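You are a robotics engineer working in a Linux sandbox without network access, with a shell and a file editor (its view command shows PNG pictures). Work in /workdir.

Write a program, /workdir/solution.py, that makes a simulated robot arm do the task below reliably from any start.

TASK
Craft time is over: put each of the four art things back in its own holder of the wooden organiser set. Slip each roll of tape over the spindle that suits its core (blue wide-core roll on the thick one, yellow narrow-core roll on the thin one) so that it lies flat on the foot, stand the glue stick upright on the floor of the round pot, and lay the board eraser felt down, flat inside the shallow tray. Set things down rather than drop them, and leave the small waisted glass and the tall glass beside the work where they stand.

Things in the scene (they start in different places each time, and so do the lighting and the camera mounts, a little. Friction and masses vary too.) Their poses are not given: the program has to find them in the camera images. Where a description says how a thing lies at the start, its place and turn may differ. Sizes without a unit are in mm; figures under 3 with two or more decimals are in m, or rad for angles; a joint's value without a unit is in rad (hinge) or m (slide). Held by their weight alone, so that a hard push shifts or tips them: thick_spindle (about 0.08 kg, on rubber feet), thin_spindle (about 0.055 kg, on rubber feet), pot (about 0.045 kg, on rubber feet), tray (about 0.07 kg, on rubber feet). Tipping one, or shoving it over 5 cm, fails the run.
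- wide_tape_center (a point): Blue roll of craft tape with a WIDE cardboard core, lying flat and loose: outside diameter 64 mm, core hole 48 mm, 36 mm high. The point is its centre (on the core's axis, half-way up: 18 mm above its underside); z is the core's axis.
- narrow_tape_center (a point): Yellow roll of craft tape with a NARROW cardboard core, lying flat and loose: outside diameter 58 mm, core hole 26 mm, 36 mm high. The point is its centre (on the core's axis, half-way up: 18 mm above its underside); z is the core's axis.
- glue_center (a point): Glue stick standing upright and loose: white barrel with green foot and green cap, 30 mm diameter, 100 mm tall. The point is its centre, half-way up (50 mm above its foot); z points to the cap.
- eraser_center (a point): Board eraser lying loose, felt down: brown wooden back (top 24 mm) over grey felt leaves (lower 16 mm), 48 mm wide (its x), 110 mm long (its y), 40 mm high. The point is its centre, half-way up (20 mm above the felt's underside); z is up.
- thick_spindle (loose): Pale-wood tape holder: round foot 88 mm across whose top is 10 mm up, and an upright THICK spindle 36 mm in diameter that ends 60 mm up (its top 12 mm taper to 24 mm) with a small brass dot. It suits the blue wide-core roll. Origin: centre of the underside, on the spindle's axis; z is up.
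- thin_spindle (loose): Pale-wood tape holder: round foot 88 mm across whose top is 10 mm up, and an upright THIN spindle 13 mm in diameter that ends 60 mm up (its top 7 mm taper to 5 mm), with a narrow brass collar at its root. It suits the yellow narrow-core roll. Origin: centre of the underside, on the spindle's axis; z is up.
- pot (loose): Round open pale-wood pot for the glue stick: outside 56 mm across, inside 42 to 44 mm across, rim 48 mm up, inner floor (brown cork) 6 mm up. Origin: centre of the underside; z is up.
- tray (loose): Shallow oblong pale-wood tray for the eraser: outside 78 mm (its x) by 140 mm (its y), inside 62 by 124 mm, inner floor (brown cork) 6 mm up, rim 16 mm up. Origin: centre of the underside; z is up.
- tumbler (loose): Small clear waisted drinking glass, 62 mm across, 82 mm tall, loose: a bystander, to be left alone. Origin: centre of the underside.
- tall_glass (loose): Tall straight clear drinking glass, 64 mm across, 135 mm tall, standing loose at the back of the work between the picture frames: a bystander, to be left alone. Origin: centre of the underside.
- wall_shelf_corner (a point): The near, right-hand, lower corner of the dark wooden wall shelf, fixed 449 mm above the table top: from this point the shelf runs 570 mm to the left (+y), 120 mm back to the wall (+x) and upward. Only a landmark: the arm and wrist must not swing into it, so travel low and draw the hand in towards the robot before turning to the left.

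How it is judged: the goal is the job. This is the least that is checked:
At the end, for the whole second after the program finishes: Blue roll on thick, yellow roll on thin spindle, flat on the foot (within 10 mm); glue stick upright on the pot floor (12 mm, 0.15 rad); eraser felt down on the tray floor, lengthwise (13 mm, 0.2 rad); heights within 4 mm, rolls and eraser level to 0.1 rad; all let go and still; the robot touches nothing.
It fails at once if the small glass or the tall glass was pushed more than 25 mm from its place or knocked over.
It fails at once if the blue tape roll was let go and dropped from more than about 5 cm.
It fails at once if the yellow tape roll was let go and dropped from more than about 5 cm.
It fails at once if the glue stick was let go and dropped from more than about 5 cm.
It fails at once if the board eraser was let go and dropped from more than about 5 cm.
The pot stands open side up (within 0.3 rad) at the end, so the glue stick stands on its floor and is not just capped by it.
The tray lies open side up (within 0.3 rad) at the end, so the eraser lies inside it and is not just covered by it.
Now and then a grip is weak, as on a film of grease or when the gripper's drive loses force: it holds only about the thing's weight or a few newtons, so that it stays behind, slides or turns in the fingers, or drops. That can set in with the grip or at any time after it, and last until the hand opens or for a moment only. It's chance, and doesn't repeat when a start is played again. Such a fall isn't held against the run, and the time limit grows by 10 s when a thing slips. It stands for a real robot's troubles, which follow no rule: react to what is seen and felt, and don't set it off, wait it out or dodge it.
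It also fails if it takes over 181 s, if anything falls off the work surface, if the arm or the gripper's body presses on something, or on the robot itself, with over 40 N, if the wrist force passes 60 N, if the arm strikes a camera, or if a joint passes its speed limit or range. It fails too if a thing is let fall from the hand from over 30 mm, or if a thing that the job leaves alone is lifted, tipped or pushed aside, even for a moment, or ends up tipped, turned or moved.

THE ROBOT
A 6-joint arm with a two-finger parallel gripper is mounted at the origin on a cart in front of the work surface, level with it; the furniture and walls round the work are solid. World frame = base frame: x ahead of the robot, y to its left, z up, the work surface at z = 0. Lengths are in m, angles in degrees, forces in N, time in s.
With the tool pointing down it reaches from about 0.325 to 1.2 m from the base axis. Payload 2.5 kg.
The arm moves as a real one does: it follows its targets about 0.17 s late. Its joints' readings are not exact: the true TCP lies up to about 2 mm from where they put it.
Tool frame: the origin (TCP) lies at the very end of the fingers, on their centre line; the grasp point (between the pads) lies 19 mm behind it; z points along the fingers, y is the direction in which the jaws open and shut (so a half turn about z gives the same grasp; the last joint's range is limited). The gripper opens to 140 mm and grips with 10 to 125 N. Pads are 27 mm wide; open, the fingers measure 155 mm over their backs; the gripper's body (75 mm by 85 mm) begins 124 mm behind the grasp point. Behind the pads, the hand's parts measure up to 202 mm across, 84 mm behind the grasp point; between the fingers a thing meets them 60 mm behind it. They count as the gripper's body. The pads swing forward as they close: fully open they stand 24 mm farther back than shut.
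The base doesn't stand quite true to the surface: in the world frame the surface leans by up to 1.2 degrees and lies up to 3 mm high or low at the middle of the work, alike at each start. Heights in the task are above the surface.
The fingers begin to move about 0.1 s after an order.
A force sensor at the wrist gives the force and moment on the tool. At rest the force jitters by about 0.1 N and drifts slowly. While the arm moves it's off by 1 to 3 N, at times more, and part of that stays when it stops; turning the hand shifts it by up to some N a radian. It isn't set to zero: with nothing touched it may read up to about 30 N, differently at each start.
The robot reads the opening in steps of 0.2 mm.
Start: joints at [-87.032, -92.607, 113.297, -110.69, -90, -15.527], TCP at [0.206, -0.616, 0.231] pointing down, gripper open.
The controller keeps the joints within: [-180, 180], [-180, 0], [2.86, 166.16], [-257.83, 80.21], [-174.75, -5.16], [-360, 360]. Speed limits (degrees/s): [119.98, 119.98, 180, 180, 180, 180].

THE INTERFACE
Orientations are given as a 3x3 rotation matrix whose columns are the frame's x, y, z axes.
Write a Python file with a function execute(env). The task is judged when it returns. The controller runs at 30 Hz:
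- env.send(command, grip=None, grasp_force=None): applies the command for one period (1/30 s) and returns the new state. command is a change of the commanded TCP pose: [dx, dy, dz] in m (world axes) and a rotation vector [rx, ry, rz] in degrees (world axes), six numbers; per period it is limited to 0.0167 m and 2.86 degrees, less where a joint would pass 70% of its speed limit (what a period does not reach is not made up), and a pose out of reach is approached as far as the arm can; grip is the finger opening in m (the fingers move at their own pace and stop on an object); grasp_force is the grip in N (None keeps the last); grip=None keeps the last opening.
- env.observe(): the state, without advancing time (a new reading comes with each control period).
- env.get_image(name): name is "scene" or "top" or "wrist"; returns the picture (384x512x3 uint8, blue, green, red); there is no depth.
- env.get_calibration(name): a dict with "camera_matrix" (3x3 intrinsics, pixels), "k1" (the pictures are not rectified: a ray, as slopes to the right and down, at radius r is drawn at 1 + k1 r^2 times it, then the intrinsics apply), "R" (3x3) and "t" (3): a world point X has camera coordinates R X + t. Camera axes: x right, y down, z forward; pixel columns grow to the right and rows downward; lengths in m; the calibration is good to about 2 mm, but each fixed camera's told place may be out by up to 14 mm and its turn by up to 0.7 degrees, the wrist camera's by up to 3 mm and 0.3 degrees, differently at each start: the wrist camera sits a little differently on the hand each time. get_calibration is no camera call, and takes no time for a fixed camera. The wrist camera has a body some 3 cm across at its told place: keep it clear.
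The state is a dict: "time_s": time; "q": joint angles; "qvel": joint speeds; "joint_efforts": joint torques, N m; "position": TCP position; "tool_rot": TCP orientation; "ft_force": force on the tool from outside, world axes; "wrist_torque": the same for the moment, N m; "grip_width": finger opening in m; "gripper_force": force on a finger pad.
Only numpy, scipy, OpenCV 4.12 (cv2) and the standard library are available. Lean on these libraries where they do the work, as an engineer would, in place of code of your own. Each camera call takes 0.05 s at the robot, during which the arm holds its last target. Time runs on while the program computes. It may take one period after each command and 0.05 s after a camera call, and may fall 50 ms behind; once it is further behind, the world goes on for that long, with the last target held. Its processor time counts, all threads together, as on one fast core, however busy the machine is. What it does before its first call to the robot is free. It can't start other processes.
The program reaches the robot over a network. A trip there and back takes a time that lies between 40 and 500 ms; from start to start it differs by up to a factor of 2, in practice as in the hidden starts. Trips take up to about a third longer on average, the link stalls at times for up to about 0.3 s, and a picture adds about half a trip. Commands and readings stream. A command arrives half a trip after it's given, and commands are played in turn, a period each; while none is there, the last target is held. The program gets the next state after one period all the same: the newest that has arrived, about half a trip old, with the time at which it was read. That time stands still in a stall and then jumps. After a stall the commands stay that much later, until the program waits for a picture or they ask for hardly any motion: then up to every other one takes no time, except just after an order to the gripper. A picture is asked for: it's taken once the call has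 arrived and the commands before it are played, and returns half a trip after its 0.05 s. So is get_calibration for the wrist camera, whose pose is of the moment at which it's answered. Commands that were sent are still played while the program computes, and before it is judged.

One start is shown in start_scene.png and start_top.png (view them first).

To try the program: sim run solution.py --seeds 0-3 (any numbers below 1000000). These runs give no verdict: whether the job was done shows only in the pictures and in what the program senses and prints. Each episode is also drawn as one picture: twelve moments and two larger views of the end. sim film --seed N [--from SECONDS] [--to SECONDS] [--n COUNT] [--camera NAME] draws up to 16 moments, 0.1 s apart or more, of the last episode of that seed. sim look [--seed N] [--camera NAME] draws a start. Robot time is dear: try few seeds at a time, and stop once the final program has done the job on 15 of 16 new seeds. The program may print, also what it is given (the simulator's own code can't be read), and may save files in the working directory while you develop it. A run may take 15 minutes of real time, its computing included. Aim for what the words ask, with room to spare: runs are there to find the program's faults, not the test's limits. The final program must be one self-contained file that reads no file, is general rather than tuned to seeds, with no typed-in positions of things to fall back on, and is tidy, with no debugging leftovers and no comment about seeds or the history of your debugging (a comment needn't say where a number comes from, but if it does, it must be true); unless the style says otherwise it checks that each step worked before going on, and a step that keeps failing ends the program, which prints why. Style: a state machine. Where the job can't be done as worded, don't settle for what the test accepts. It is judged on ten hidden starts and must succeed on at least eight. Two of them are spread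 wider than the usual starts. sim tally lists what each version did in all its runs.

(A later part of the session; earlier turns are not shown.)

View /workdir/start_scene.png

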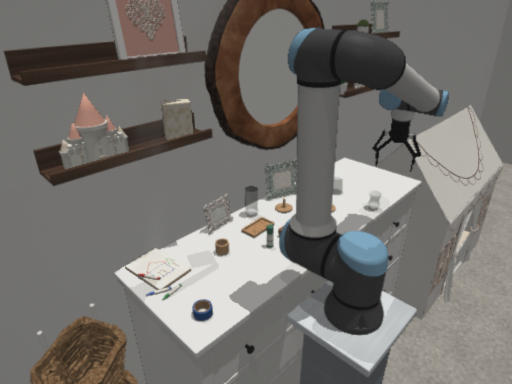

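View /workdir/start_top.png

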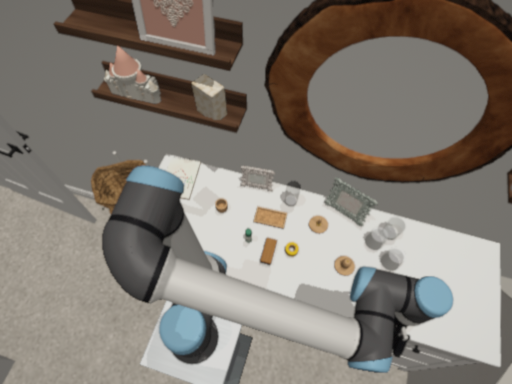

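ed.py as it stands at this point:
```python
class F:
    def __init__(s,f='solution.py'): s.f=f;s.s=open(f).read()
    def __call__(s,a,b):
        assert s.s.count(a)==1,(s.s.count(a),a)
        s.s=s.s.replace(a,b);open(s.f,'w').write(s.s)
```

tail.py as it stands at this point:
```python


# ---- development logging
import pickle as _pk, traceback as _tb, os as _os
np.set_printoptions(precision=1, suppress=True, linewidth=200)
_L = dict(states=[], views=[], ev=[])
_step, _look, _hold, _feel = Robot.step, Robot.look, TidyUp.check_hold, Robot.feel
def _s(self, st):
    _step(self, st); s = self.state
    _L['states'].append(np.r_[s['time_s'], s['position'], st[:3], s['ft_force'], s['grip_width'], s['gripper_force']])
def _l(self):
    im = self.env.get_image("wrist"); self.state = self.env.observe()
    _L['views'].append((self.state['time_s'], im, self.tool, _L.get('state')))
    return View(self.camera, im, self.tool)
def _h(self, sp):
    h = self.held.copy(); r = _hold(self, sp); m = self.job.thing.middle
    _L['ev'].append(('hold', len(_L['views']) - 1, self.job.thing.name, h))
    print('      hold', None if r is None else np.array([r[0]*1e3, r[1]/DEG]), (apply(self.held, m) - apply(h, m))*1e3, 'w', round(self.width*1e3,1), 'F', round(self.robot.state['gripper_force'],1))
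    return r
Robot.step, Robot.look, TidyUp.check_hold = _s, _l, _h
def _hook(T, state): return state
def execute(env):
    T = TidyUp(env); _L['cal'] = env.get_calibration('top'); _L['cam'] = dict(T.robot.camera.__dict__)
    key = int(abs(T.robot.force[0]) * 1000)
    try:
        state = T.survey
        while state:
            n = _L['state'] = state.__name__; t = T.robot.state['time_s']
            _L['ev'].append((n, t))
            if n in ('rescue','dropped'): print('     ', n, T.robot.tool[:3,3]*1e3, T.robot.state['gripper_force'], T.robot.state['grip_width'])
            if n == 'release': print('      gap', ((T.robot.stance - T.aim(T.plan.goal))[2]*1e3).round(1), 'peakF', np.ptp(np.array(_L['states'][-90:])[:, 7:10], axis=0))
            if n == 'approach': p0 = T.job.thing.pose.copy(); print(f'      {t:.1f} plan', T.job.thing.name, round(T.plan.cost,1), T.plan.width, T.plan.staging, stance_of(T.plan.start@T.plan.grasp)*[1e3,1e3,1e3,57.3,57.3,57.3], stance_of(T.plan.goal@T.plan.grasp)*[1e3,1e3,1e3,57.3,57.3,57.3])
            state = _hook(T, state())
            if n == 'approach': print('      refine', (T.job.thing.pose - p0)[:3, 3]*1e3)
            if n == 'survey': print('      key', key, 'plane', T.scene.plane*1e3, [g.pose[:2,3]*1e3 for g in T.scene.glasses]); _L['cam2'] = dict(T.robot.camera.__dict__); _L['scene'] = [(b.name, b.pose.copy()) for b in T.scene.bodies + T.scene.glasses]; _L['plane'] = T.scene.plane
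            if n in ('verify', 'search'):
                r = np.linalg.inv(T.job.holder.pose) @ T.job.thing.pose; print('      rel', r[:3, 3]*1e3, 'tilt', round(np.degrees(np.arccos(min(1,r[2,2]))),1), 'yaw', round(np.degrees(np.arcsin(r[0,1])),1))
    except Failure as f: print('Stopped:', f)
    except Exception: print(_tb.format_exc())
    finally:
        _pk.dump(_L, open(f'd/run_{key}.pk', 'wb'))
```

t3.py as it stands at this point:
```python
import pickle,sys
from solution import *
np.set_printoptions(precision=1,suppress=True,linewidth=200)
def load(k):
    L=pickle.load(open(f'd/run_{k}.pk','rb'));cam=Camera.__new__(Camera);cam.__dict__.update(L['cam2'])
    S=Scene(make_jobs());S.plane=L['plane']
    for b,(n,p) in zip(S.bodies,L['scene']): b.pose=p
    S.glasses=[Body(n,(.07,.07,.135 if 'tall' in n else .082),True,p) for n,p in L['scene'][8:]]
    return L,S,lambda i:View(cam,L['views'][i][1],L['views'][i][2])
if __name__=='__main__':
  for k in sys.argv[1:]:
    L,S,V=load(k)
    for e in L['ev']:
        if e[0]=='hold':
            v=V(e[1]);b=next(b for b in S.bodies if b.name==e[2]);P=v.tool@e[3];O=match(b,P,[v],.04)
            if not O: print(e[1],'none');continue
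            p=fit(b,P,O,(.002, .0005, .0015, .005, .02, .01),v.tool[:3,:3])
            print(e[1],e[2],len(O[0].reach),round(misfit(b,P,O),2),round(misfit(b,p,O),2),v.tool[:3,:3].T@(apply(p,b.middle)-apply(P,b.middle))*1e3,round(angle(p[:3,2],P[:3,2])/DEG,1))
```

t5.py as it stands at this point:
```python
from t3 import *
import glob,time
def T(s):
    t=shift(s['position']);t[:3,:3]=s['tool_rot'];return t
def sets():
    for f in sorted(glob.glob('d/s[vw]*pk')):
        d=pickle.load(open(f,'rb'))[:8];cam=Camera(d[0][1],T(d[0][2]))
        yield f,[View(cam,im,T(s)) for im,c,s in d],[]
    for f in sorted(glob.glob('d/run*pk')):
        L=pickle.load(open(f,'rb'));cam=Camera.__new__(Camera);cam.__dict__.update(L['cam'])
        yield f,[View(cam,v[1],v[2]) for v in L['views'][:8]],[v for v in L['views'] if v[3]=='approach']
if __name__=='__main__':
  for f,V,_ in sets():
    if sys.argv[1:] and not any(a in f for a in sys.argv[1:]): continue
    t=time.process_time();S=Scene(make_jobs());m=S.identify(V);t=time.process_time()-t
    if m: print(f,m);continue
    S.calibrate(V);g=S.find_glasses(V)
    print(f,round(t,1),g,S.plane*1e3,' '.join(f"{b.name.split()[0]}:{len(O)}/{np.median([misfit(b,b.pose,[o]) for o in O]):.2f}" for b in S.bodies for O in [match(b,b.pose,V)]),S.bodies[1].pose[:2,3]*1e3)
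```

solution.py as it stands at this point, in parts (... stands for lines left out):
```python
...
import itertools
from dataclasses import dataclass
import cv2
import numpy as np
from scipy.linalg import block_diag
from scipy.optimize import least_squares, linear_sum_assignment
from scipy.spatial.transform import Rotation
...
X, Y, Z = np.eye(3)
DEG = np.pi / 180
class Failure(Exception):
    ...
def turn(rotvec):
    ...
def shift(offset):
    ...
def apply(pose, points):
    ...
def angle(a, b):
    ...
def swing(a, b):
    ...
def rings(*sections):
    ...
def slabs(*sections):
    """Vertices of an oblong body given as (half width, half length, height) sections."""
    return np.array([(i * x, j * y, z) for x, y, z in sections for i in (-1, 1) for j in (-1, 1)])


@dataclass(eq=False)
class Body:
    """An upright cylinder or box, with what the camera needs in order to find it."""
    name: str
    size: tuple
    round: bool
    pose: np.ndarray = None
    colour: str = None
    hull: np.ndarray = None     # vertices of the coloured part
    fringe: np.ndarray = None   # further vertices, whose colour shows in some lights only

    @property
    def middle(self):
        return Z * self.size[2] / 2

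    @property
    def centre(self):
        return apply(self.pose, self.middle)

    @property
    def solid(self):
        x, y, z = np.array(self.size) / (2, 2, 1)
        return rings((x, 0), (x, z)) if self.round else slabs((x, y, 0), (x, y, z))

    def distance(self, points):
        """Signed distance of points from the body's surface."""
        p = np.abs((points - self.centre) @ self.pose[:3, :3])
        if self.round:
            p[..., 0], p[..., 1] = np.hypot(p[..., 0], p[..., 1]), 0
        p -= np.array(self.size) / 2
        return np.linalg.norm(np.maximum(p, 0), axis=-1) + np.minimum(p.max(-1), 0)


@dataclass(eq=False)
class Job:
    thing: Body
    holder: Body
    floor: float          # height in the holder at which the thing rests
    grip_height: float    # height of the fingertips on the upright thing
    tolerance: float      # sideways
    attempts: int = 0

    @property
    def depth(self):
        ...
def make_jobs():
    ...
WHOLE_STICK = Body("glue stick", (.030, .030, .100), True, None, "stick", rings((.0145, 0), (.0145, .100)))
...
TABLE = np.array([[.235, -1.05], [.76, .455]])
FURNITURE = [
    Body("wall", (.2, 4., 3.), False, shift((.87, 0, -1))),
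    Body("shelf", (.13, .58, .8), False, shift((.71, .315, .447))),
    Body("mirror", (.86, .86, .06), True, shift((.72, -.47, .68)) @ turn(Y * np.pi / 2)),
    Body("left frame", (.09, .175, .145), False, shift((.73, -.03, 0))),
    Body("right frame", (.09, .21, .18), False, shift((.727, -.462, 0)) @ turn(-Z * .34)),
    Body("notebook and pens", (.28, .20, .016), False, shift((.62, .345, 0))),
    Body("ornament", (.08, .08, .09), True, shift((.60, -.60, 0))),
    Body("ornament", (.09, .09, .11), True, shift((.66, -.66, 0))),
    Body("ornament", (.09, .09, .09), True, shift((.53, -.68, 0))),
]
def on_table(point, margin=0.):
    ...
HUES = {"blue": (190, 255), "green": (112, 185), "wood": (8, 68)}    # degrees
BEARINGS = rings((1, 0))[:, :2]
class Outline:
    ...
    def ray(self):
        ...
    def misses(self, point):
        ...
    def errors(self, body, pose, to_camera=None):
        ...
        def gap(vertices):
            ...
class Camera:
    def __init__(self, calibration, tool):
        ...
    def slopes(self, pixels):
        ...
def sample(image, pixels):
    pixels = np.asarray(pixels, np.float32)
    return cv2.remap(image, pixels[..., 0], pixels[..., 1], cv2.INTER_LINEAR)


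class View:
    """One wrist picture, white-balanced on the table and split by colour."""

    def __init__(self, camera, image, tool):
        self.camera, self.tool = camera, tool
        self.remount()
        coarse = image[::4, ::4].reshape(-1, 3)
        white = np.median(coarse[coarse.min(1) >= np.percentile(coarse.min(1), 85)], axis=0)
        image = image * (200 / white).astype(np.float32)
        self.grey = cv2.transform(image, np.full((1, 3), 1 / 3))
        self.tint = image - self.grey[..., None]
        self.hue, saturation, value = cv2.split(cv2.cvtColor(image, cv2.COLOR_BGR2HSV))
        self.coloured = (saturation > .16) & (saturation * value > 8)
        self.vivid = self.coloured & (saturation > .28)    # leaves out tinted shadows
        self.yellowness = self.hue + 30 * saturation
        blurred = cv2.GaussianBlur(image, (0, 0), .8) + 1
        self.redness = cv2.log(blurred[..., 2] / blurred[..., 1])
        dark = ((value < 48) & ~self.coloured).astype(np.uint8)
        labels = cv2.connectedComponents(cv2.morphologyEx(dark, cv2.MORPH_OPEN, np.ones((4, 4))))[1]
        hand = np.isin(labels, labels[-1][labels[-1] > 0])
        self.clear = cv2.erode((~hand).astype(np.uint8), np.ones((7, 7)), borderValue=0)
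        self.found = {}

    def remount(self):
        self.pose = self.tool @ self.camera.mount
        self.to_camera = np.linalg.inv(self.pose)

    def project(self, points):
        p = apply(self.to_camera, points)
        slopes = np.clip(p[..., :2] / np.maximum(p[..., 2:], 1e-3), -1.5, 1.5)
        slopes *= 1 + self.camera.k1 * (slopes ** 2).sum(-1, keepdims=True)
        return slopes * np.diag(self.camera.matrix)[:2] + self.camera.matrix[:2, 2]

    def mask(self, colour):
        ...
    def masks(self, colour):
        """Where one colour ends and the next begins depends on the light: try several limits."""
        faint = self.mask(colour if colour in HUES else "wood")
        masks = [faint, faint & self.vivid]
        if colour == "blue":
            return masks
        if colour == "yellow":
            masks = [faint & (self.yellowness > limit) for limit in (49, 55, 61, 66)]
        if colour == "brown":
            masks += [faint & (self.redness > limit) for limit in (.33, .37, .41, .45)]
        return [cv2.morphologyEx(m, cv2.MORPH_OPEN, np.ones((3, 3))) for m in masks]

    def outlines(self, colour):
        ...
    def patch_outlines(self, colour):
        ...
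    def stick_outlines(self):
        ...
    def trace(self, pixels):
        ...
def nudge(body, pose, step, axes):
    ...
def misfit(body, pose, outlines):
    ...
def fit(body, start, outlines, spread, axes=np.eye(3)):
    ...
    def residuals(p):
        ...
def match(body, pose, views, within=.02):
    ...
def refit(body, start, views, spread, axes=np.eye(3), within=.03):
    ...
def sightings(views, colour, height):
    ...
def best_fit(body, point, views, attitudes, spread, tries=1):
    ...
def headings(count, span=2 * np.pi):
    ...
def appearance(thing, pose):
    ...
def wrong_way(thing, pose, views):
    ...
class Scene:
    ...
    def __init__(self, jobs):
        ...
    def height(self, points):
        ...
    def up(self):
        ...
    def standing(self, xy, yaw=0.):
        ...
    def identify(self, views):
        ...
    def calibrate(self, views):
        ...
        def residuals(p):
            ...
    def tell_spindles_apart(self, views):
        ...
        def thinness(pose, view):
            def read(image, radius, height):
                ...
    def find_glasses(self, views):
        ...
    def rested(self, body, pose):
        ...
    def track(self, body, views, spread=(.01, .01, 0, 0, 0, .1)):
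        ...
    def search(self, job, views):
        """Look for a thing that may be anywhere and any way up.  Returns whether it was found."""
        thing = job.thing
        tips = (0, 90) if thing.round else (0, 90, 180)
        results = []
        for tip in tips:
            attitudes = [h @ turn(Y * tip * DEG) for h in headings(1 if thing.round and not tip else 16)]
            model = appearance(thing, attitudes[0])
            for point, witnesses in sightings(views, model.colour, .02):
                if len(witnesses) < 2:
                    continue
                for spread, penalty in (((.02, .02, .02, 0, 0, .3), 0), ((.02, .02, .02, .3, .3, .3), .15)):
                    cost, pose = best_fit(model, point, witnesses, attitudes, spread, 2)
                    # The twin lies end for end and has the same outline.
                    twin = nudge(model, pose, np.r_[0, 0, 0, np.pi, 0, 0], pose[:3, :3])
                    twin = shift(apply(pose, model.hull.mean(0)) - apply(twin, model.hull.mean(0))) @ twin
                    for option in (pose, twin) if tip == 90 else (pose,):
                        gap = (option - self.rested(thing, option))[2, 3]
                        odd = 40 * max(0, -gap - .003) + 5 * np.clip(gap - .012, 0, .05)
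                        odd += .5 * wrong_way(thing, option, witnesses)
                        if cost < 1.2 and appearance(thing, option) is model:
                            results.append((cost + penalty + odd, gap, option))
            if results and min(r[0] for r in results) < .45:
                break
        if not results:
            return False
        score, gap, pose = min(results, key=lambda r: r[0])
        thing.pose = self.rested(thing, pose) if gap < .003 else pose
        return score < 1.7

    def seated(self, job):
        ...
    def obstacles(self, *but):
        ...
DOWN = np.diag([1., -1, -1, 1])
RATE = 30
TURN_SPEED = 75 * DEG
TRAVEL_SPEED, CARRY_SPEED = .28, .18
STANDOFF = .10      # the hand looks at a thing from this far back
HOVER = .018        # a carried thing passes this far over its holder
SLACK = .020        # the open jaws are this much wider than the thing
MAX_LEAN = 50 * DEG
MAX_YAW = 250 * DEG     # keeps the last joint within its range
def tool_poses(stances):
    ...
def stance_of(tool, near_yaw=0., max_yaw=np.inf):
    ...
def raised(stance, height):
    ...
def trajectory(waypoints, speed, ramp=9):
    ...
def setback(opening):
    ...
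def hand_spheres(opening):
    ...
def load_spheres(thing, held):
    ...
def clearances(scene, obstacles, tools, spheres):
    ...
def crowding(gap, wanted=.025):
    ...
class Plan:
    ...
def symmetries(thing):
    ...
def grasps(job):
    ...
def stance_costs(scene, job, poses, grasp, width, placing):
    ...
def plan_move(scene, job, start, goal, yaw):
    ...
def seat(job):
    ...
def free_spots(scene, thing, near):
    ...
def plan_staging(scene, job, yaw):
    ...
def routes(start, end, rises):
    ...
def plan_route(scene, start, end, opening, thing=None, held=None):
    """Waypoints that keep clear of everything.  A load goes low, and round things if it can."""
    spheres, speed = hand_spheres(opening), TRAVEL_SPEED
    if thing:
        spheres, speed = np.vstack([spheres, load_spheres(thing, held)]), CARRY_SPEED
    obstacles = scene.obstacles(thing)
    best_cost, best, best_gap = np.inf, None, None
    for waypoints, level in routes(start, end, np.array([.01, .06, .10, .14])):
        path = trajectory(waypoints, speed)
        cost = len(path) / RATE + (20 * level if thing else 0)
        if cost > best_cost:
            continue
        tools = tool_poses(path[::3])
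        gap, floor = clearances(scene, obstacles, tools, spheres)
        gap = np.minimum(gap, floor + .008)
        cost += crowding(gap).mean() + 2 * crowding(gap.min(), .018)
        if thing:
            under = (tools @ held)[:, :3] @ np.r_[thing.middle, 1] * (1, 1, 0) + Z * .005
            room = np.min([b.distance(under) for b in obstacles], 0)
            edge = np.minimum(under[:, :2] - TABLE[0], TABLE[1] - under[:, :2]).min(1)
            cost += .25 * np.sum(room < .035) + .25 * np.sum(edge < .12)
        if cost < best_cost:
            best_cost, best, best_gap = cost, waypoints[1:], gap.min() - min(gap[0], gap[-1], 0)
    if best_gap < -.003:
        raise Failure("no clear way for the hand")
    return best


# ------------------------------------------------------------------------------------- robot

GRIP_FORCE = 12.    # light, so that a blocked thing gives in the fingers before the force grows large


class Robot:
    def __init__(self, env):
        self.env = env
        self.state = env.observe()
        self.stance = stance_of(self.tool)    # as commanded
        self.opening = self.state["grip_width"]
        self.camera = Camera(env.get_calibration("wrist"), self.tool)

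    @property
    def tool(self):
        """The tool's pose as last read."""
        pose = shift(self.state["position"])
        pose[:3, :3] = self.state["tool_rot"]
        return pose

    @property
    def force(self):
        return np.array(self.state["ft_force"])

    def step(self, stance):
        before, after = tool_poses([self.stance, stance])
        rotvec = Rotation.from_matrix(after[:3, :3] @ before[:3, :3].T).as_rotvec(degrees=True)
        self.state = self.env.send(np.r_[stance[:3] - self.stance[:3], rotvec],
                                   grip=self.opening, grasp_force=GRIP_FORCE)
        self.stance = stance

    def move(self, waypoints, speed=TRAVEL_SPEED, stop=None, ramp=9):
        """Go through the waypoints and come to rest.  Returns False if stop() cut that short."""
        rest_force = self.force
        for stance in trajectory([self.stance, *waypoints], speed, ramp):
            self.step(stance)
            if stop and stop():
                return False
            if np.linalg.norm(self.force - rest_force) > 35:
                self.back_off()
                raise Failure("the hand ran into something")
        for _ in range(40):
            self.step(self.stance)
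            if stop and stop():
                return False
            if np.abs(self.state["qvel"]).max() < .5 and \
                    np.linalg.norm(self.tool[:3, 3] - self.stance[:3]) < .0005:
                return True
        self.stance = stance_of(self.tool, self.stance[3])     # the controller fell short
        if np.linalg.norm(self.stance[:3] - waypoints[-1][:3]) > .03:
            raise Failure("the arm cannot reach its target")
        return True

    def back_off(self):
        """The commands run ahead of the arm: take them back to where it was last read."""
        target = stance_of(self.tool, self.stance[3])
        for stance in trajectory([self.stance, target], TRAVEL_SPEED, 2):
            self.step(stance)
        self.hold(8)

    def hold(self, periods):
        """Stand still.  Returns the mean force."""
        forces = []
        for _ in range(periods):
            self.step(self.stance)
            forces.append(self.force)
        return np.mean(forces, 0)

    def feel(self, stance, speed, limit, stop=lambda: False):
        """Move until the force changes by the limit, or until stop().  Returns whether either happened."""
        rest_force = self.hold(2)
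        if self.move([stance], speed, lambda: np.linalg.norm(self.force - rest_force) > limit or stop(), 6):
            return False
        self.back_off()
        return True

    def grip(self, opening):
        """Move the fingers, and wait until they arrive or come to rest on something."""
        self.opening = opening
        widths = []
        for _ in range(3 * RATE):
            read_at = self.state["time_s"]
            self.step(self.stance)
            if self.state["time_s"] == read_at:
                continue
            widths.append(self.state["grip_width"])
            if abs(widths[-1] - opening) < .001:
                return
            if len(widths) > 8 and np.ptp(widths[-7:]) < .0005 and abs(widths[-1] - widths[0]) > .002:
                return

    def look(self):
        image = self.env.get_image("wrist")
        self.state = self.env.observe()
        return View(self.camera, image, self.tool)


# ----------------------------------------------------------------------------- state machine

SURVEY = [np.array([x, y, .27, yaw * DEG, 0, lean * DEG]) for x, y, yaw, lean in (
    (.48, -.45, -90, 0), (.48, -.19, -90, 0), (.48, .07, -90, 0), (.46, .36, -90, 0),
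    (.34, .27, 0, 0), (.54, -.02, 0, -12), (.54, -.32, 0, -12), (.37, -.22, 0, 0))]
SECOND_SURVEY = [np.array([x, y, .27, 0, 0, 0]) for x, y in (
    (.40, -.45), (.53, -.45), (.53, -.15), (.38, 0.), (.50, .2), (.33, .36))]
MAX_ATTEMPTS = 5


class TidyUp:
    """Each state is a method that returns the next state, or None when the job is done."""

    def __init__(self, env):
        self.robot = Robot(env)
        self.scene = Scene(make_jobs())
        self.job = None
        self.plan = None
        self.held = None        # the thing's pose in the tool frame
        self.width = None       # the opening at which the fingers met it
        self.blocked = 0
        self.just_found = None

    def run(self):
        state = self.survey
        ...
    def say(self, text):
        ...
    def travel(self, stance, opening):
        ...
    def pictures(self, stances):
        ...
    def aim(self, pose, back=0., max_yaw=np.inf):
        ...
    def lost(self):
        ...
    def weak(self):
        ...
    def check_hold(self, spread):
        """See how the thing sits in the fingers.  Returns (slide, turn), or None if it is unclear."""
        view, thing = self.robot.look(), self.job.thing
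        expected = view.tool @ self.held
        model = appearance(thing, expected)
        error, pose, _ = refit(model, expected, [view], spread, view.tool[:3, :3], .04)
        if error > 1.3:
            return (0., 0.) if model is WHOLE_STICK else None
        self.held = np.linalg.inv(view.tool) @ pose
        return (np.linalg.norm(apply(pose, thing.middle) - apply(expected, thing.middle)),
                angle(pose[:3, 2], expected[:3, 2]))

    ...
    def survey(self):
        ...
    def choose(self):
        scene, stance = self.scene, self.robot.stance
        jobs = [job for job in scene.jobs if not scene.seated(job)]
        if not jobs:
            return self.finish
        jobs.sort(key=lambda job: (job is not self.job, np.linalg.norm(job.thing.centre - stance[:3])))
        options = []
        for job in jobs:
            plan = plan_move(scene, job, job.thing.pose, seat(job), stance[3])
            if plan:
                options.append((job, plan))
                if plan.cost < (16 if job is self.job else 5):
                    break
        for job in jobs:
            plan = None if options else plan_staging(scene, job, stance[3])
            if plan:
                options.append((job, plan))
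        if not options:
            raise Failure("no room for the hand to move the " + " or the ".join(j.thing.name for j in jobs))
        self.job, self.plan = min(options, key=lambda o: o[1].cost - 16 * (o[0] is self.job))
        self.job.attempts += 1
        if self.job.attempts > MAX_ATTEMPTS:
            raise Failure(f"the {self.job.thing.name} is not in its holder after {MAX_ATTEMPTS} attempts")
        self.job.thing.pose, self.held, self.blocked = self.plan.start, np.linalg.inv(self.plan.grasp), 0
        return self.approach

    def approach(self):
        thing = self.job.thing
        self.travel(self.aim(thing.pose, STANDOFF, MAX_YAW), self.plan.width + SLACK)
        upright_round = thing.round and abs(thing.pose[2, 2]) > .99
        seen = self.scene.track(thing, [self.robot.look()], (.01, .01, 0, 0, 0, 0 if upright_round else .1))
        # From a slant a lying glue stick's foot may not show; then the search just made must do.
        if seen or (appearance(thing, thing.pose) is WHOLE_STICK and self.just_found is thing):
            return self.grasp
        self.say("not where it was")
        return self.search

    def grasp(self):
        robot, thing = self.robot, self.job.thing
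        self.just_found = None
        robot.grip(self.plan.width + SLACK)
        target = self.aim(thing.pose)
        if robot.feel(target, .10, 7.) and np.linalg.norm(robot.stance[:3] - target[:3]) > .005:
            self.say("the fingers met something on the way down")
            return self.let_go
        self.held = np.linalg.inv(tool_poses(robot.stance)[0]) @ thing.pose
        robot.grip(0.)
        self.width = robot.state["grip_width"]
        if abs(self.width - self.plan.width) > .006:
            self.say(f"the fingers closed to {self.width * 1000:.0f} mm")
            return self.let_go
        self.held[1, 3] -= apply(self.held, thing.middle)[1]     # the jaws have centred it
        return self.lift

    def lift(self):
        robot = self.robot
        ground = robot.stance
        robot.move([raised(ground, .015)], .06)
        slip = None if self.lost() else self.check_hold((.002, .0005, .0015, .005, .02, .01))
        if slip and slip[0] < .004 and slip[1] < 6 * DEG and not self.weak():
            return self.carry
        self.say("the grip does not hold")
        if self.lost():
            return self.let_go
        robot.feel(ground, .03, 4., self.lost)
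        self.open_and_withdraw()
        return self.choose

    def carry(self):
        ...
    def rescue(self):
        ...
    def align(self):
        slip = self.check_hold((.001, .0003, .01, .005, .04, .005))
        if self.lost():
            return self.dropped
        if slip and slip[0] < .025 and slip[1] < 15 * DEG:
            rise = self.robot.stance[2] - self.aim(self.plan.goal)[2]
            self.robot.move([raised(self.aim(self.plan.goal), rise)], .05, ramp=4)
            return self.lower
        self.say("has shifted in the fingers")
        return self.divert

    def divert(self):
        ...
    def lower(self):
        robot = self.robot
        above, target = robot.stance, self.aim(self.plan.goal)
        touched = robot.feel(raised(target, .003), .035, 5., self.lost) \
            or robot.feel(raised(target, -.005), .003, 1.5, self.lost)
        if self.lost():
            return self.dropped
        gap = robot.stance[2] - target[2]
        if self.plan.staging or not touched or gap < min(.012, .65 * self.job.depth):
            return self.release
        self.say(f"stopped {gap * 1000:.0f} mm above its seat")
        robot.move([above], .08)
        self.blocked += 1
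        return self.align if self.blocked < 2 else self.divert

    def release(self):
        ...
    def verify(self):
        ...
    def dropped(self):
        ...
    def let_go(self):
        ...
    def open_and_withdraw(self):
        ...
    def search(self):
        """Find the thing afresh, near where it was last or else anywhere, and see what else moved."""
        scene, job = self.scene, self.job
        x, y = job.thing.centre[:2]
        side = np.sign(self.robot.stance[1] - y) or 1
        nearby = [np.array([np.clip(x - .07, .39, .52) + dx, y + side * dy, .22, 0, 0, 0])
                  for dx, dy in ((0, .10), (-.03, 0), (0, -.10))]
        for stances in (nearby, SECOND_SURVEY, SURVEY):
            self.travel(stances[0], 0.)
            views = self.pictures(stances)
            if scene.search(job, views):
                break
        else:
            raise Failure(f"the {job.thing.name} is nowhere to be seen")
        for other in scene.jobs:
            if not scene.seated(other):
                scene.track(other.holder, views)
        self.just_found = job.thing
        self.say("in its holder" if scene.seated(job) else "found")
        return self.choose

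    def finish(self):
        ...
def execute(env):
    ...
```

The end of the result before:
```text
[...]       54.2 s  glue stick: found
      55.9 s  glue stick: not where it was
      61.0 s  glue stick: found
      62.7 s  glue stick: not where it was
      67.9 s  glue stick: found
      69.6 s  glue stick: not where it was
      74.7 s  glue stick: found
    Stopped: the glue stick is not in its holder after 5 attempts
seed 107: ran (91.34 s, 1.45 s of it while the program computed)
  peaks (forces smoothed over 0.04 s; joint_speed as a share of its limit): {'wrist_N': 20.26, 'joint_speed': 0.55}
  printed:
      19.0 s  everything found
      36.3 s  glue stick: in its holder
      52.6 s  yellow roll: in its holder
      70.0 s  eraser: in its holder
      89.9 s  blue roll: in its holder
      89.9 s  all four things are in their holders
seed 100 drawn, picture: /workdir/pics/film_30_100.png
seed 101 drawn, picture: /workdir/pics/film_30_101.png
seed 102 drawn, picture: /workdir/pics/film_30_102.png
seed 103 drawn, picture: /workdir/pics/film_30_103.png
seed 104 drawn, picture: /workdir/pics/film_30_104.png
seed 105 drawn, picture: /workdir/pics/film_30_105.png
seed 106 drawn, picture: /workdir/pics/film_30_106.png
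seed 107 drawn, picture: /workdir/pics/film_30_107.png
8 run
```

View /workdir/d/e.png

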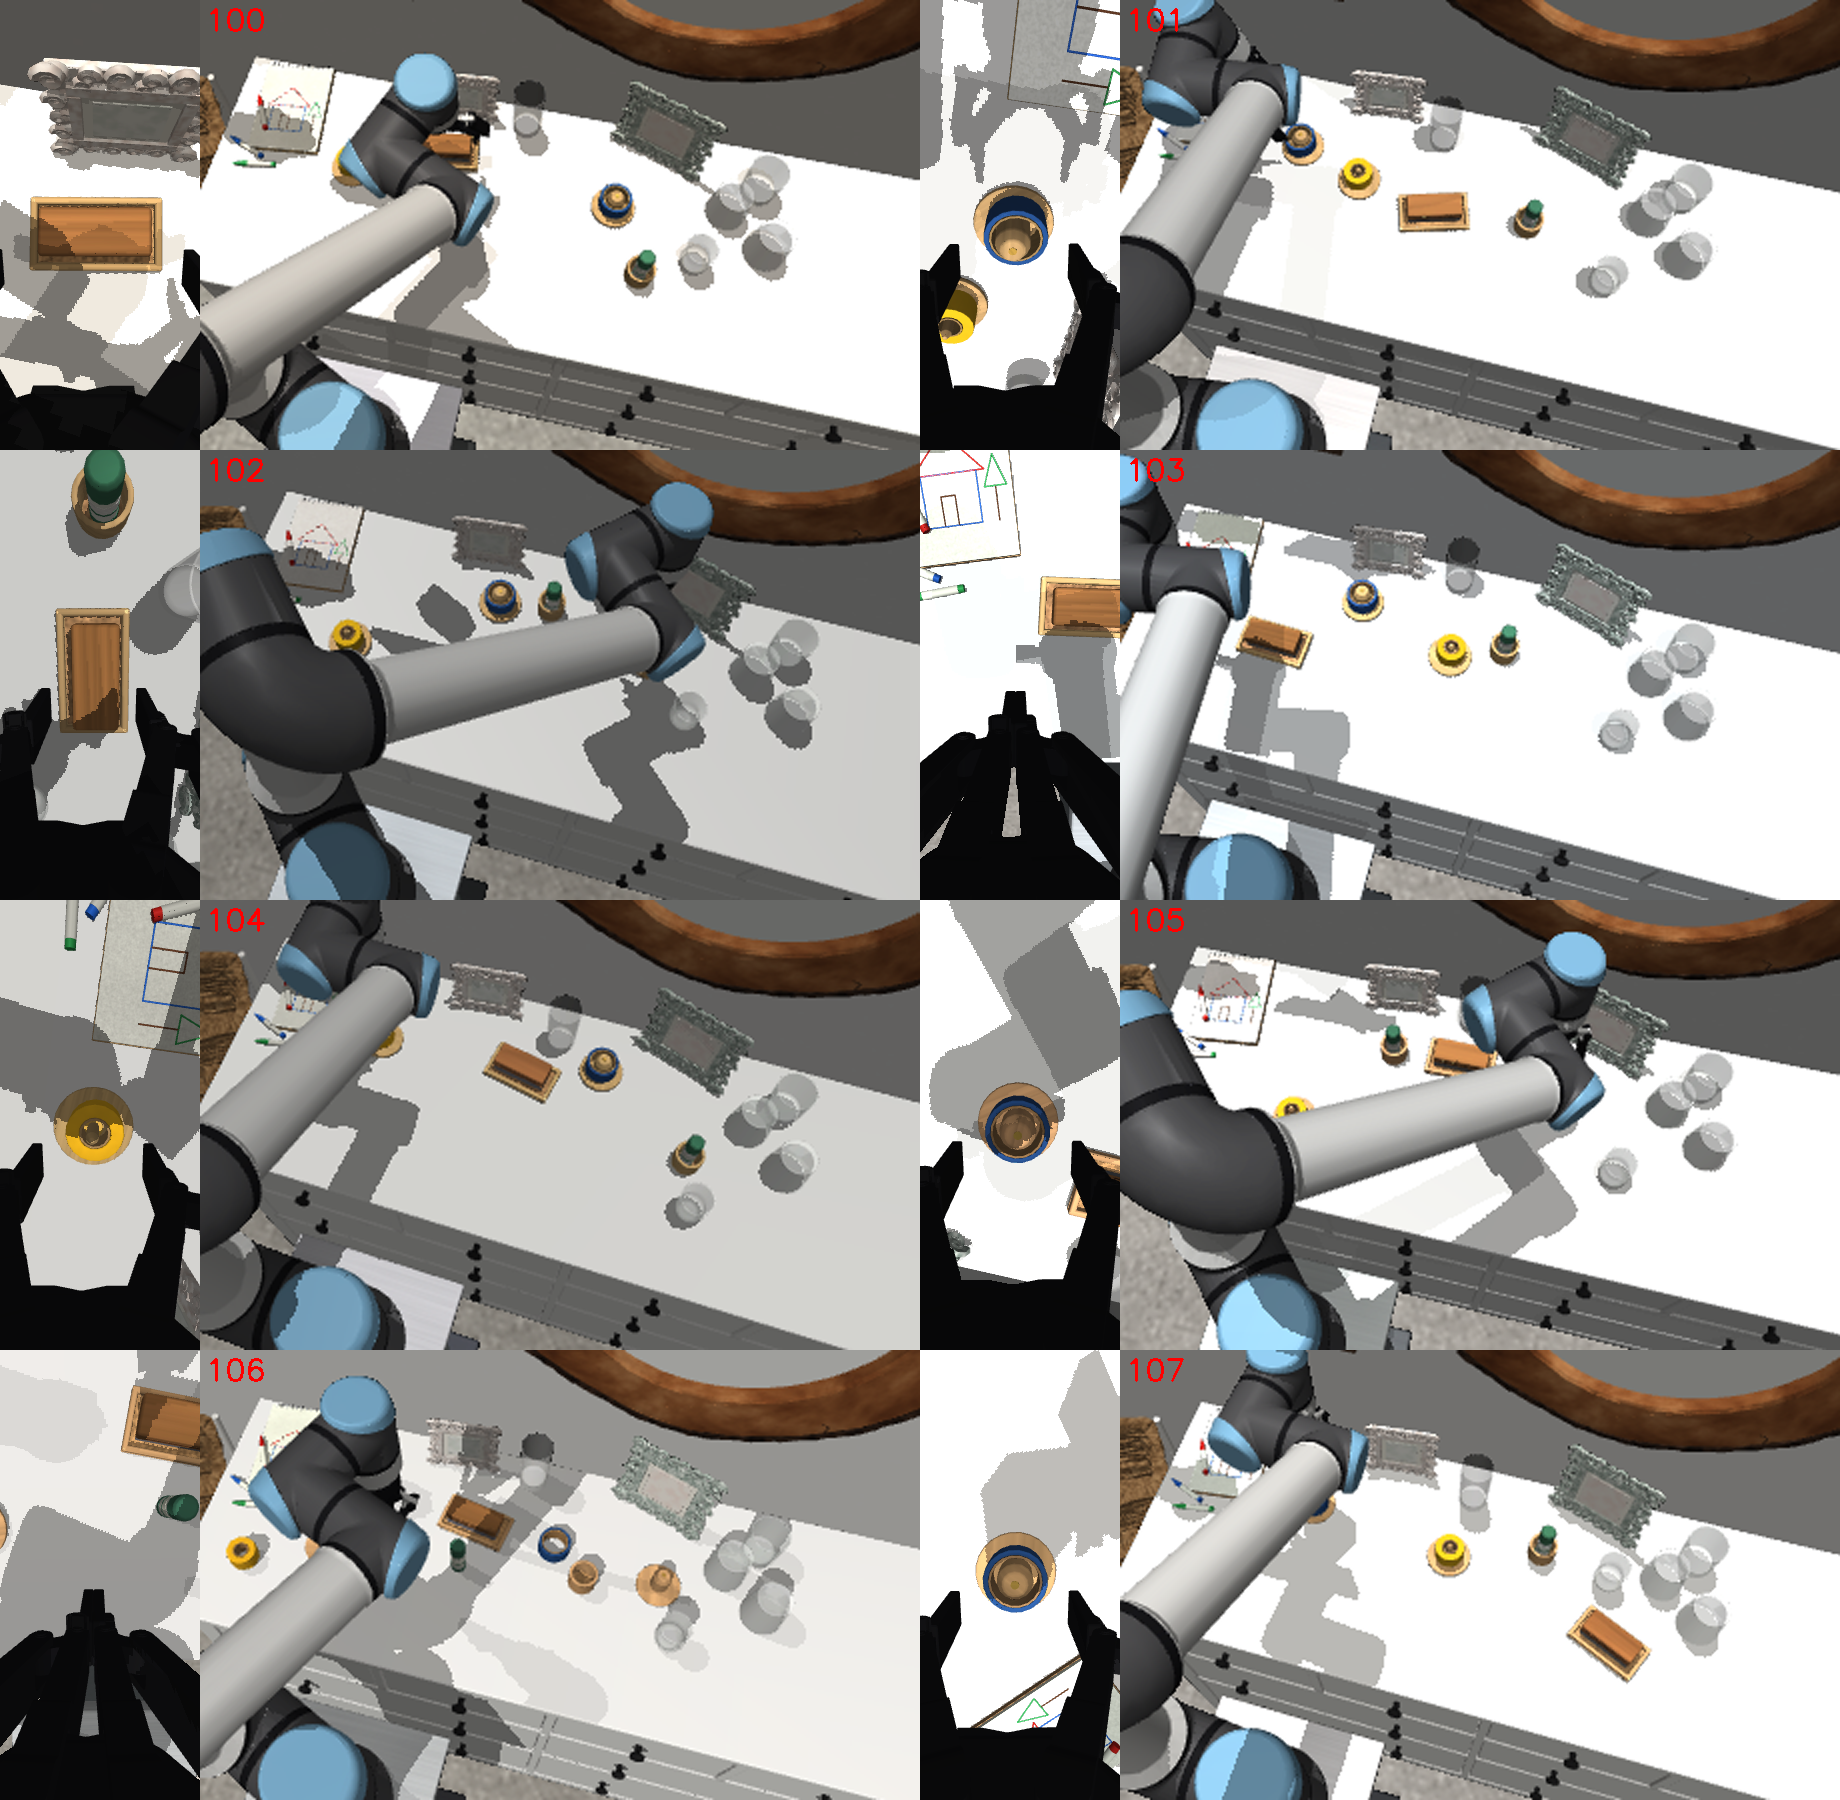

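```bash
cd /workdir; cat > hookC.py <<'E'

def _hook(T, state):
    return None if state == T.search and T.job.thing.colour == 'green' else state
E
./go 106 hookC.py | tee d/out.txt; k=$(grep -o 'key [0-9]*' d/out.txt | cut -d' ' -f2); cat > t12.py <<'E'
from t3 import *
L,S,V=load(sys.argv[1]);o=[]
for i,b in ((11,S.bodies[4]),(len(L['views'])-1,S.bodies[6])):
    v=V(i);im=np.clip(v.tint+v.grey[...,None],0,255).astype(np.uint8)
    o.append(np.hstack([im,cv2.merge([v.clear*120,v.masks(b.colour)[0]*255,v.masks(b.colour)[-1]*255])]))
    P=b.pose if i>11 else seat(S.jobs[2])
    for x in v.outlines(b.colour):
        if x.misses(apply(P,b.hull.mean(0)))<.03: print(i,len(x.reach),round(misfit(b,P,[x]),2),x.errors(b,P))
    e,p,_=refit(b,P,[v],(.006,.006,.002,.02,.02,.08));print(e,(p-P)[:3,3]*1e3)
cv2.imwrite('d/z.png',cv2.resize(np.vstack(o),None,fx=1.6,fy=1.6))
E
python3 t12.py $k
```

View /workdir/d/z.png

```text
seed 106: ran (44.08 s, 2.51 s of it while the program computed)
  peaks (forces smoothed over 0.04 s; joint_speed as a share of its limit): {'wrist_N': 5.23, 'joint_speed': 0.45}
  printed:
      18.0 s  everything found
          key 748 plane [-4.6  1.9  7.9] [array([ 714., -184.]), array([ 434., -512.])]
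          18.0 plan eraser 2.6 0.048 False [ 409.7 -289.8    9.3   59.9    0.5   -0.1] [578.8 -93.   17.1  80.1   0.5  -0.1]
          refine [-1.1 -0.4  0. ]
          hold [1.2 0.1] [-0.1 -0.1 -1.2] w 47.6 F 12.4
          hold [2.2 1. ] [-0.7  0.3  2. ] w 47.6 F 12.4
          gap -1.1 peakF [1.2 2.  6.8]
      33.8 s  eraser: does not look seated
          rel [0. 0. 6.] tilt 0.0 yaw -0.0
      39.5 s  eraser: in its holder
          rel [-1.8 -3.4  6.2] tilt 0.5 yaw -1.5
          39.5 plan glue stick 0.3 0.03 False [480.8 -83.2  52.6  -0.    0.5  -0.1] [ 508.  -329.1   56.7    1.2    0.5   -0.1]
      42.7 s  glue stick: not where it was
          refine [0. 0. 0.]
seed 106 drawn, picture: /workdir/pics/film_31_106.png
1 run
11 36 3.18 [11.4 10.7 10.9 10.8 10.3  9.1  7.8  6.5  4.9  3.   5.1  6.9  8.5  9.9 11.  11.7 11.9 11.7 12.1 14.6 16.7 18.4 19.4 19.4 18.9 17.9 16.4 14.4 16.1 17.5 18.3 18.6 18.6 17.9 16.2 14. ]
11 36 2.27 [  0.7  -5.9 -11.5 -16.7 -21.5 -25.  -27.5 -29.1 -30.  -30.1 -35.1 -37.3 -33.9 -29.6 -24.5 -18.9 -12.9  -6.6  -0.6  -1.8  -1.6  -1.3  -1.2  -1.2  -1.4  -1.3  -1.1   1.5   1.6   1.5   1.3   1.2   1.
   0.9   0.4   0.5]
11 36 2.74 [ -0.9  -7.7 -14.4 -19.9 -24.9 -29.1 -32.5 -34.8 -36.1 -36.2 -41.6 -42.4 -39.1 -34.6 -29.1 -23.  -15.   -7.6  -0.1  -4.2  -8.1  -8.8  -7.7  -6.8  -5.7  -4.3  -2.7  -1.1  -2.6  -1.8  -2.3  -2.1  -1.7
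  -1.6  -1.7  -1.6]
11 36 4.12 [ -4.9 -11.8 -20.2 -27.9 -34.7 -41.  -45.9 -47.9 -48.2 -47.1 -50.6 -52.7 -52.7 -51.1 -47.9 -43.6 -38.1 -31.1 -24.1 -29.5 -32.9 -35.3 -36.8 -37.6 -37.4 -35.9 -33.4 -29.8 -31.1 -30.6 -29.1 -26.8 -23.6
 -19.9 -15.8 -11. ]
1.9282028009476795 [ 2.9  0.1 -3.7]
15 36 1.13 [  0.2   0.    0.   -0.7  -2.1  -3.8  -5.7  -7.6  -9.1 -10.7 -10.7 -10.   -8.5  -7.1  -5.7  -4.6  -3.8  -3.2  -2.9  -2.2  -1.3  -0.5  -0.1   0.    0.    0.    0.    0.    0.    0.    0.    0.    0.
   0.    0.    0. ]
1.130811448230255 [ 2.8 -1.7 -3.2]
```

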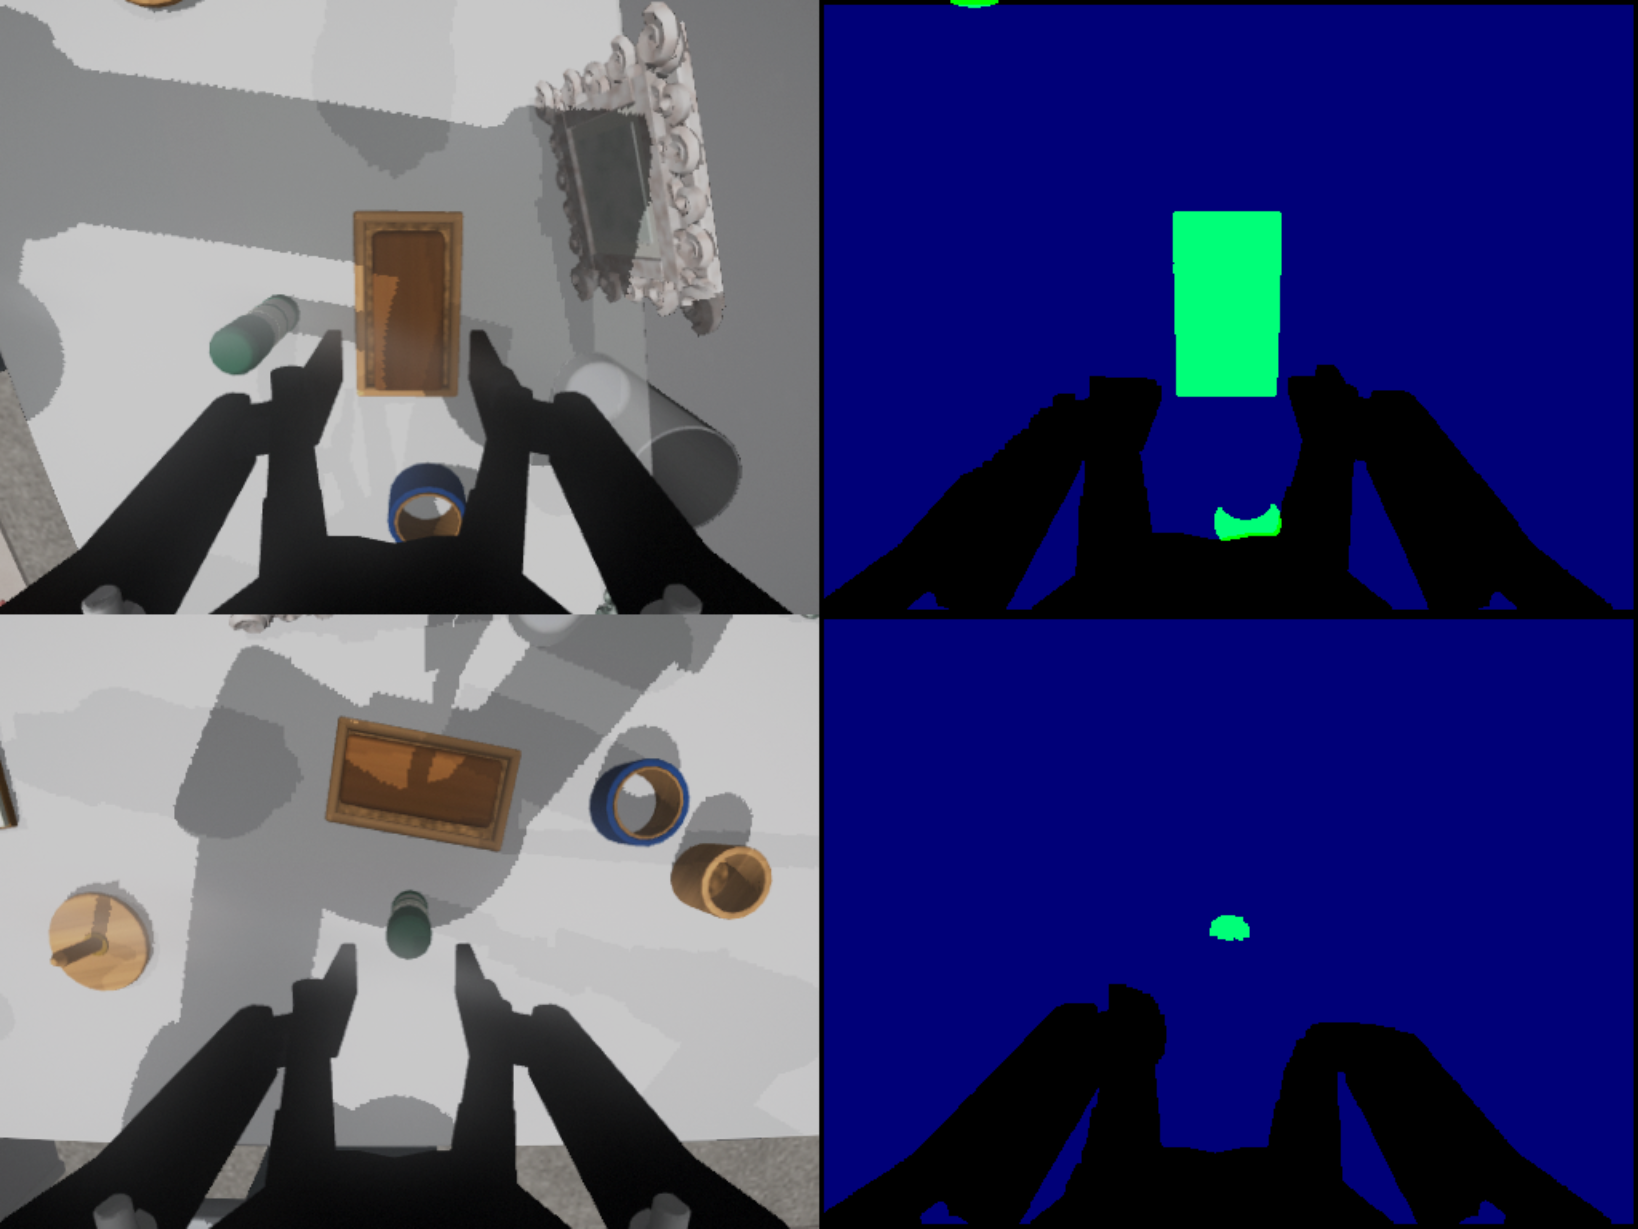

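```bash
cd /workdir; python3 - <<'E'
from ed import F
R=F()
def between(a,b,new):
    i=R.s.index(a);j=R.s.index(b,i);R(R.s[i:j],new)
R("def __init__(self, camera, image, tool):","def __init__(self, camera, image, tool, opening):")
between("        blurred = cv2.GaussianBlur(image","    def remount",'''        blurred = cv2.GaussianBlur(image, (0, 0), .8) + 1
        self.redness = cv2.log(blurred[..., 2] / blurred[..., 1])
        self.soft_hue, soft_saturation, soft_value = cv2.split(cv2.cvtColor(blurred, cv2.COLOR_BGR2HSV))
        self.tinged = (soft_saturation > .06) & (soft_saturation * soft_value > 6)     # even through haze
        self.clear = cv2.erode(1 - self.hand_mask(value, opening), np.ones((7, 7)), borderValue=0)
        self.found = {}

    def hand_mask(self, value, opening):
        """What is dark and reaches the picture's lower edge, and the pads, which haze may grey."""
        dark = ((value < 48) & ~self.coloured & ~self.tinged).astype(np.uint8)
        labels = cv2.connectedComponents(cv2.morphologyEx(dark, cv2.MORPH_OPEN, np.ones((4, 4))))[1]
        hand = np.isin(labels, labels[-1][labels[-1] > 0]).astype(np.uint8)
        for side in (-1, 1):
            centre = (0, side * (opening / 2 + .004), -setback(opening))
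            pad = self.project(apply(self.tool, slabs((.0125, .0035, 0), (.0125, .0035, -.06)) + centre))
            cv2.fillConvexPoly(hand, cv2.convexHull(pad.round().astype(np.int32)), 1)
        return hand

''')
R("(value < 48) & ~self.coloured & ~self.tinged","(value < 48) & ~self.coloured")
between("""        if colour == "blue":
            return masks""","        return [cv2.morph",'''        if colour in ("blue", "green"):
            low, high = HUES[colour]
            masks.append((self.tinged & (self.soft_hue > low) & (self.soft_hue < high)).astype(np.uint8))
        if colour == "blue":     # too thin a ring to be cleaned of specks
            return masks
        if colour == "yellow":
            masks = [faint & (self.yellowness > limit) for limit in (46, 51, 56, 61, 66)]
        if colour == "brown":
            masks += [faint & (self.redness > limit) for limit in (.33, .37, .41, .45)]
            masks += [faint & (self.soft_hue < limit) for limit in (26, 27.5, 29)]
''')
R("View(self.camera, image, self.tool)",'View(self.camera, image, self.tool, self.state["grip_width"])')
R("""        # From a slant a lying glue stick's foot may not show; then the search just made must do.
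        if seen or (appearance(thing, thing.pose) is WHOLE_STICK and self.just_found is thing):""","""        if seen or self.just_found is thing:     # a fresh search outweighs one unclear picture""")
R("    attempts: int = 0\n","    attempts: int = 0\n    unclear: int = 0      # how often the camera could not make it out in the fingers\n")
between("        if error > 1.3:","        self.held = np.linalg.inv(view.tool)","""        if error > 1.3:
            self.job.unclear += 1
            by_feel = model is WHOLE_STICK or self.job.unclear > 2
            return (0., 0.) if by_feel else None
""")
R('''        """See how the thing sits in the fingers.  Returns (slide, turn), or None if it is unclear."""''','''        """See how the thing sits in the fingers.  Returns (slide, turn), or None if it is unclear.

        A lying glue stick is often hidden, and a thing that is unclear time and again is badly
        lit: then the fingers' opening and force have to do.
        """''')
between("        ground = robot.stance\n","    def carry",'''        robot.move([raised(robot.stance, .015)], .06)
        slip = None if self.lost() else self.check_hold(FIRST_HOLD)
        if slip and slip[0] < .004 and slip[1] < 6 * DEG and not self.weak():
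            return self.carry
        self.say("the grip does not hold")
        if self.lost():
            return self.let_go
        self.check_hold(SLIPPED_HOLD)
        self.plan.goal, self.plan.staging = self.job.thing.pose, True     # put it back
        return self.lower

''')
R("self.check_hold((.001, .0003, .01, .005, .04, .005))","self.check_hold(SLIPPED_HOLD)")
R("MAX_ATTEMPTS = 5\n","""MAX_ATTEMPTS = 5
# How far a thing may be from where it is thought to be in the fingers, along and about the tool's axes.
FIRST_HOLD = (.002, .0005, .0015, .005, .02, .01)
SLIPPED_HOLD = (.001, .0003, .01, .005, .04, .005)
""")
R("""        above, target = robot.stance, self.aim(self.plan.goal)
        touched = robot.feel(raised(target, .003), .035, 5., self.lost) \\""","""        above, target = robot.stance, self.aim(self.plan.goal)
        touched = robot.feel(raised(target, min(.003, above[2] - target[2])), .035, 5., self.lost) \\""")
R("""        if self.plan.staging or not touched or gap <""","""        self.felt_seat = touched and not self.plan.staging and abs(gap) < .004
        if self.plan.staging or not touched or gap <""")
R("        self.just_found = None\n\n    def run","        self.just_found = None\n        self.felt_seat = False  # the thing touched down in its holder at the right depth\n\n    def run")
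R("""            if scene.search(job, views):
                break
""","""            if scene.search(job, views):
                break
            if self.felt_seat:
                self.say("was felt to reach its seat, but the camera cannot confirm it")
                job.thing.pose = self.plan.goal
                return self.choose
""")
R("""        self.job.thing.pose, self.held, self.blocked = self.plan.start, np.linalg.inv(self.plan.grasp), 0
""","""        self.job.thing.pose, self.held = self.plan.start, np.linalg.inv(self.plan.grasp)
        self.blocked, self.felt_seat = 0, False
""")
R("""        thing.pose = self.rested(thing, pose) if gap < .003 else pose
        return score < 1.7""","""        if score > 1.7:
            return False
        thing.pose = self.rested(thing, pose) if gap < .003 else pose
        return True""")
T=F('tail.py');T("View(self.camera, im, self.tool)","View(self.camera, im, self.tool, self.state['grip_width'])")
import re
s=open('t3.py').read()
s=s.replace("lambda i:View(cam,L['views'][i][1],L['views'][i][2])","lambda i,f=lambda x:x:View(cam,f(L['views'][i][1]),L['views'][i][2],op(L,i))").replace("def load(k):","def op(L,i):\n    S=np.array(L['states']);return S[np.abs(S[:,0]-L['views'][i][0]).argmin(),10]\ndef load(k):");open('t3.py','w').write(s)
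s=open('t5.py').read().replace("View(cam,im,T(s))","View(cam,im,T(s),s['grip_width'])").replace("View(cam,v[1],v[2])","View(cam,v[1],v[2],0)");open('t5.py','w').write(s)
E
cat > t13.py <<'E'
from t3 import *
import glob,time
from multiprocessing import Pool
def job(a):
    f,amt=a;rng=np.random.default_rng(1)
    c=rng.uniform((200,130),(310,230));yy,xx=np.mgrid[:384,:512];A=amt*np.exp(-((xx-c[0])**2+(yy-c[1])**2)/2/90**2)[...,None]
    hz=lambda im:(im*(1-A)+A*np.percentile(im,80)).astype(np.uint8)
    L,S,V=load(f[6:-3]);out=f'{f} {amt} '
    cam=Camera.__new__(Camera);cam.__dict__.update(L['cam']);W=[View(cam,hz(v[1]),v[2],0) for v in L['views'][:8]]
    S2=Scene(make_jobs());m=S2.identify(W)
    if m: out+=f'MISS {m}'
    else:
        S2.calibrate(W);g=S2.find_glasses(W);out+=f'{g} d{max(np.linalg.norm((a.pose-b.pose)[:2,3]) for a,b in zip(S.bodies+S.glasses,S2.bodies+S2.glasses))*1e3:.1f} '
    last=None
    for e in L['ev']:
        if e[0]=='hold':
            j=next(j for j in S.jobs if j.thing.name==e[2]);b=j.thing;v=V(e[1],hz);P=v.tool@e[3]
            if abs(P[2,2])<.9: continue
            kind=L['views'][e[1]][3]
            err,p,_=refit(b,P,[v],FIRST_HOLD if kind=='lift' else SLIPPED_HOLD,v.tool[:3,:3],.04);d=np.linalg.norm(apply(p-P,b.middle))*1e3
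            if err>.8 or d>3: out+=f'[{e[2][:4]} {kind} {err:.1f} {d:.1f}]'
            k=e[1]+(-1 if kind=='lift' else 1)
            if k<len(L['views']) and L['views'][k][3] in('approach','verify'):
                if kind=='lift': P=shift(-Z*.015)@P
                else: P=shift((seat(j)@np.r_[b.middle,1]-P@np.r_[b.middle,1])[:3])@P
                err,p,_=refit(b,P,[V(k,hz)],(.006,.006,.002,.02,.02,.08));d=np.linalg.norm(apply(p-P,b.middle))*1e3
                if err>.8 or d>4: out+=f'[{e[2][:4]} {L["views"][k][3]} {err:.1f} {d:.1f}]'
    if '748' in f:
        b=S.bodies[6];e,p,_=refit(b,b.pose,[V(15,hz)],(.01,.01,0,0,0,0));out+=f' glue {e:.2f} {(p-b.pose)[:2,3]*1e3}'
    return out
with Pool(4) as p:
    for r in p.map(job,[(f,a) for a in (0,.3) for f in sorted(glob.glob('d/run*pk'))]): print(r)
E
OMP_NUM_THREADS=1 python3 t13.py
```

```text
d/run_1151.pk 0 [] d2.0 
d/run_135.pk 0 [] d0.3 
d/run_1768.pk 0 [] d0.5 
d/run_2108.pk 0 [] d0.1 
d/run_290.pk 0 [] d0.1 
d/run_3557.pk 0 [] d0.2 
d/run_3898.pk 0 [] d0.2 
d/run_3989.pk 0 [] d0.2 
d/run_748.pk 0 [] d0.4  glue 0.04 [-0.6 -0.8]
d/run_8817.pk 0 [] d0.3 
d/run_1151.pk 0.3 [] d2.0 
d/run_135.pk 0.3 [] d0.3 
d/run_1768.pk 0.3 [] d2.0 
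d/run_2108.pk 0.3 [] d2.0 
d/run_290.pk 0.3 [] d0.2 
d/run_3557.pk 0.3 [] d2.0 [eras lift 0.3 3.1][eras align 1.5 0.9][eras verify 1.0 12.9]
d/run_3898.pk 0.3 [] d0.2 
d/run_3989.pk 0.3 [] d0.2 [eras verify 1.7 5.5]
d/run_748.pk 0.3 [] d0.2  glue 0.11 [ 2.8 -1.5]
d/run_8817.pk 0.3 [] d0.3 [yell verify 0.6 4.7]
```

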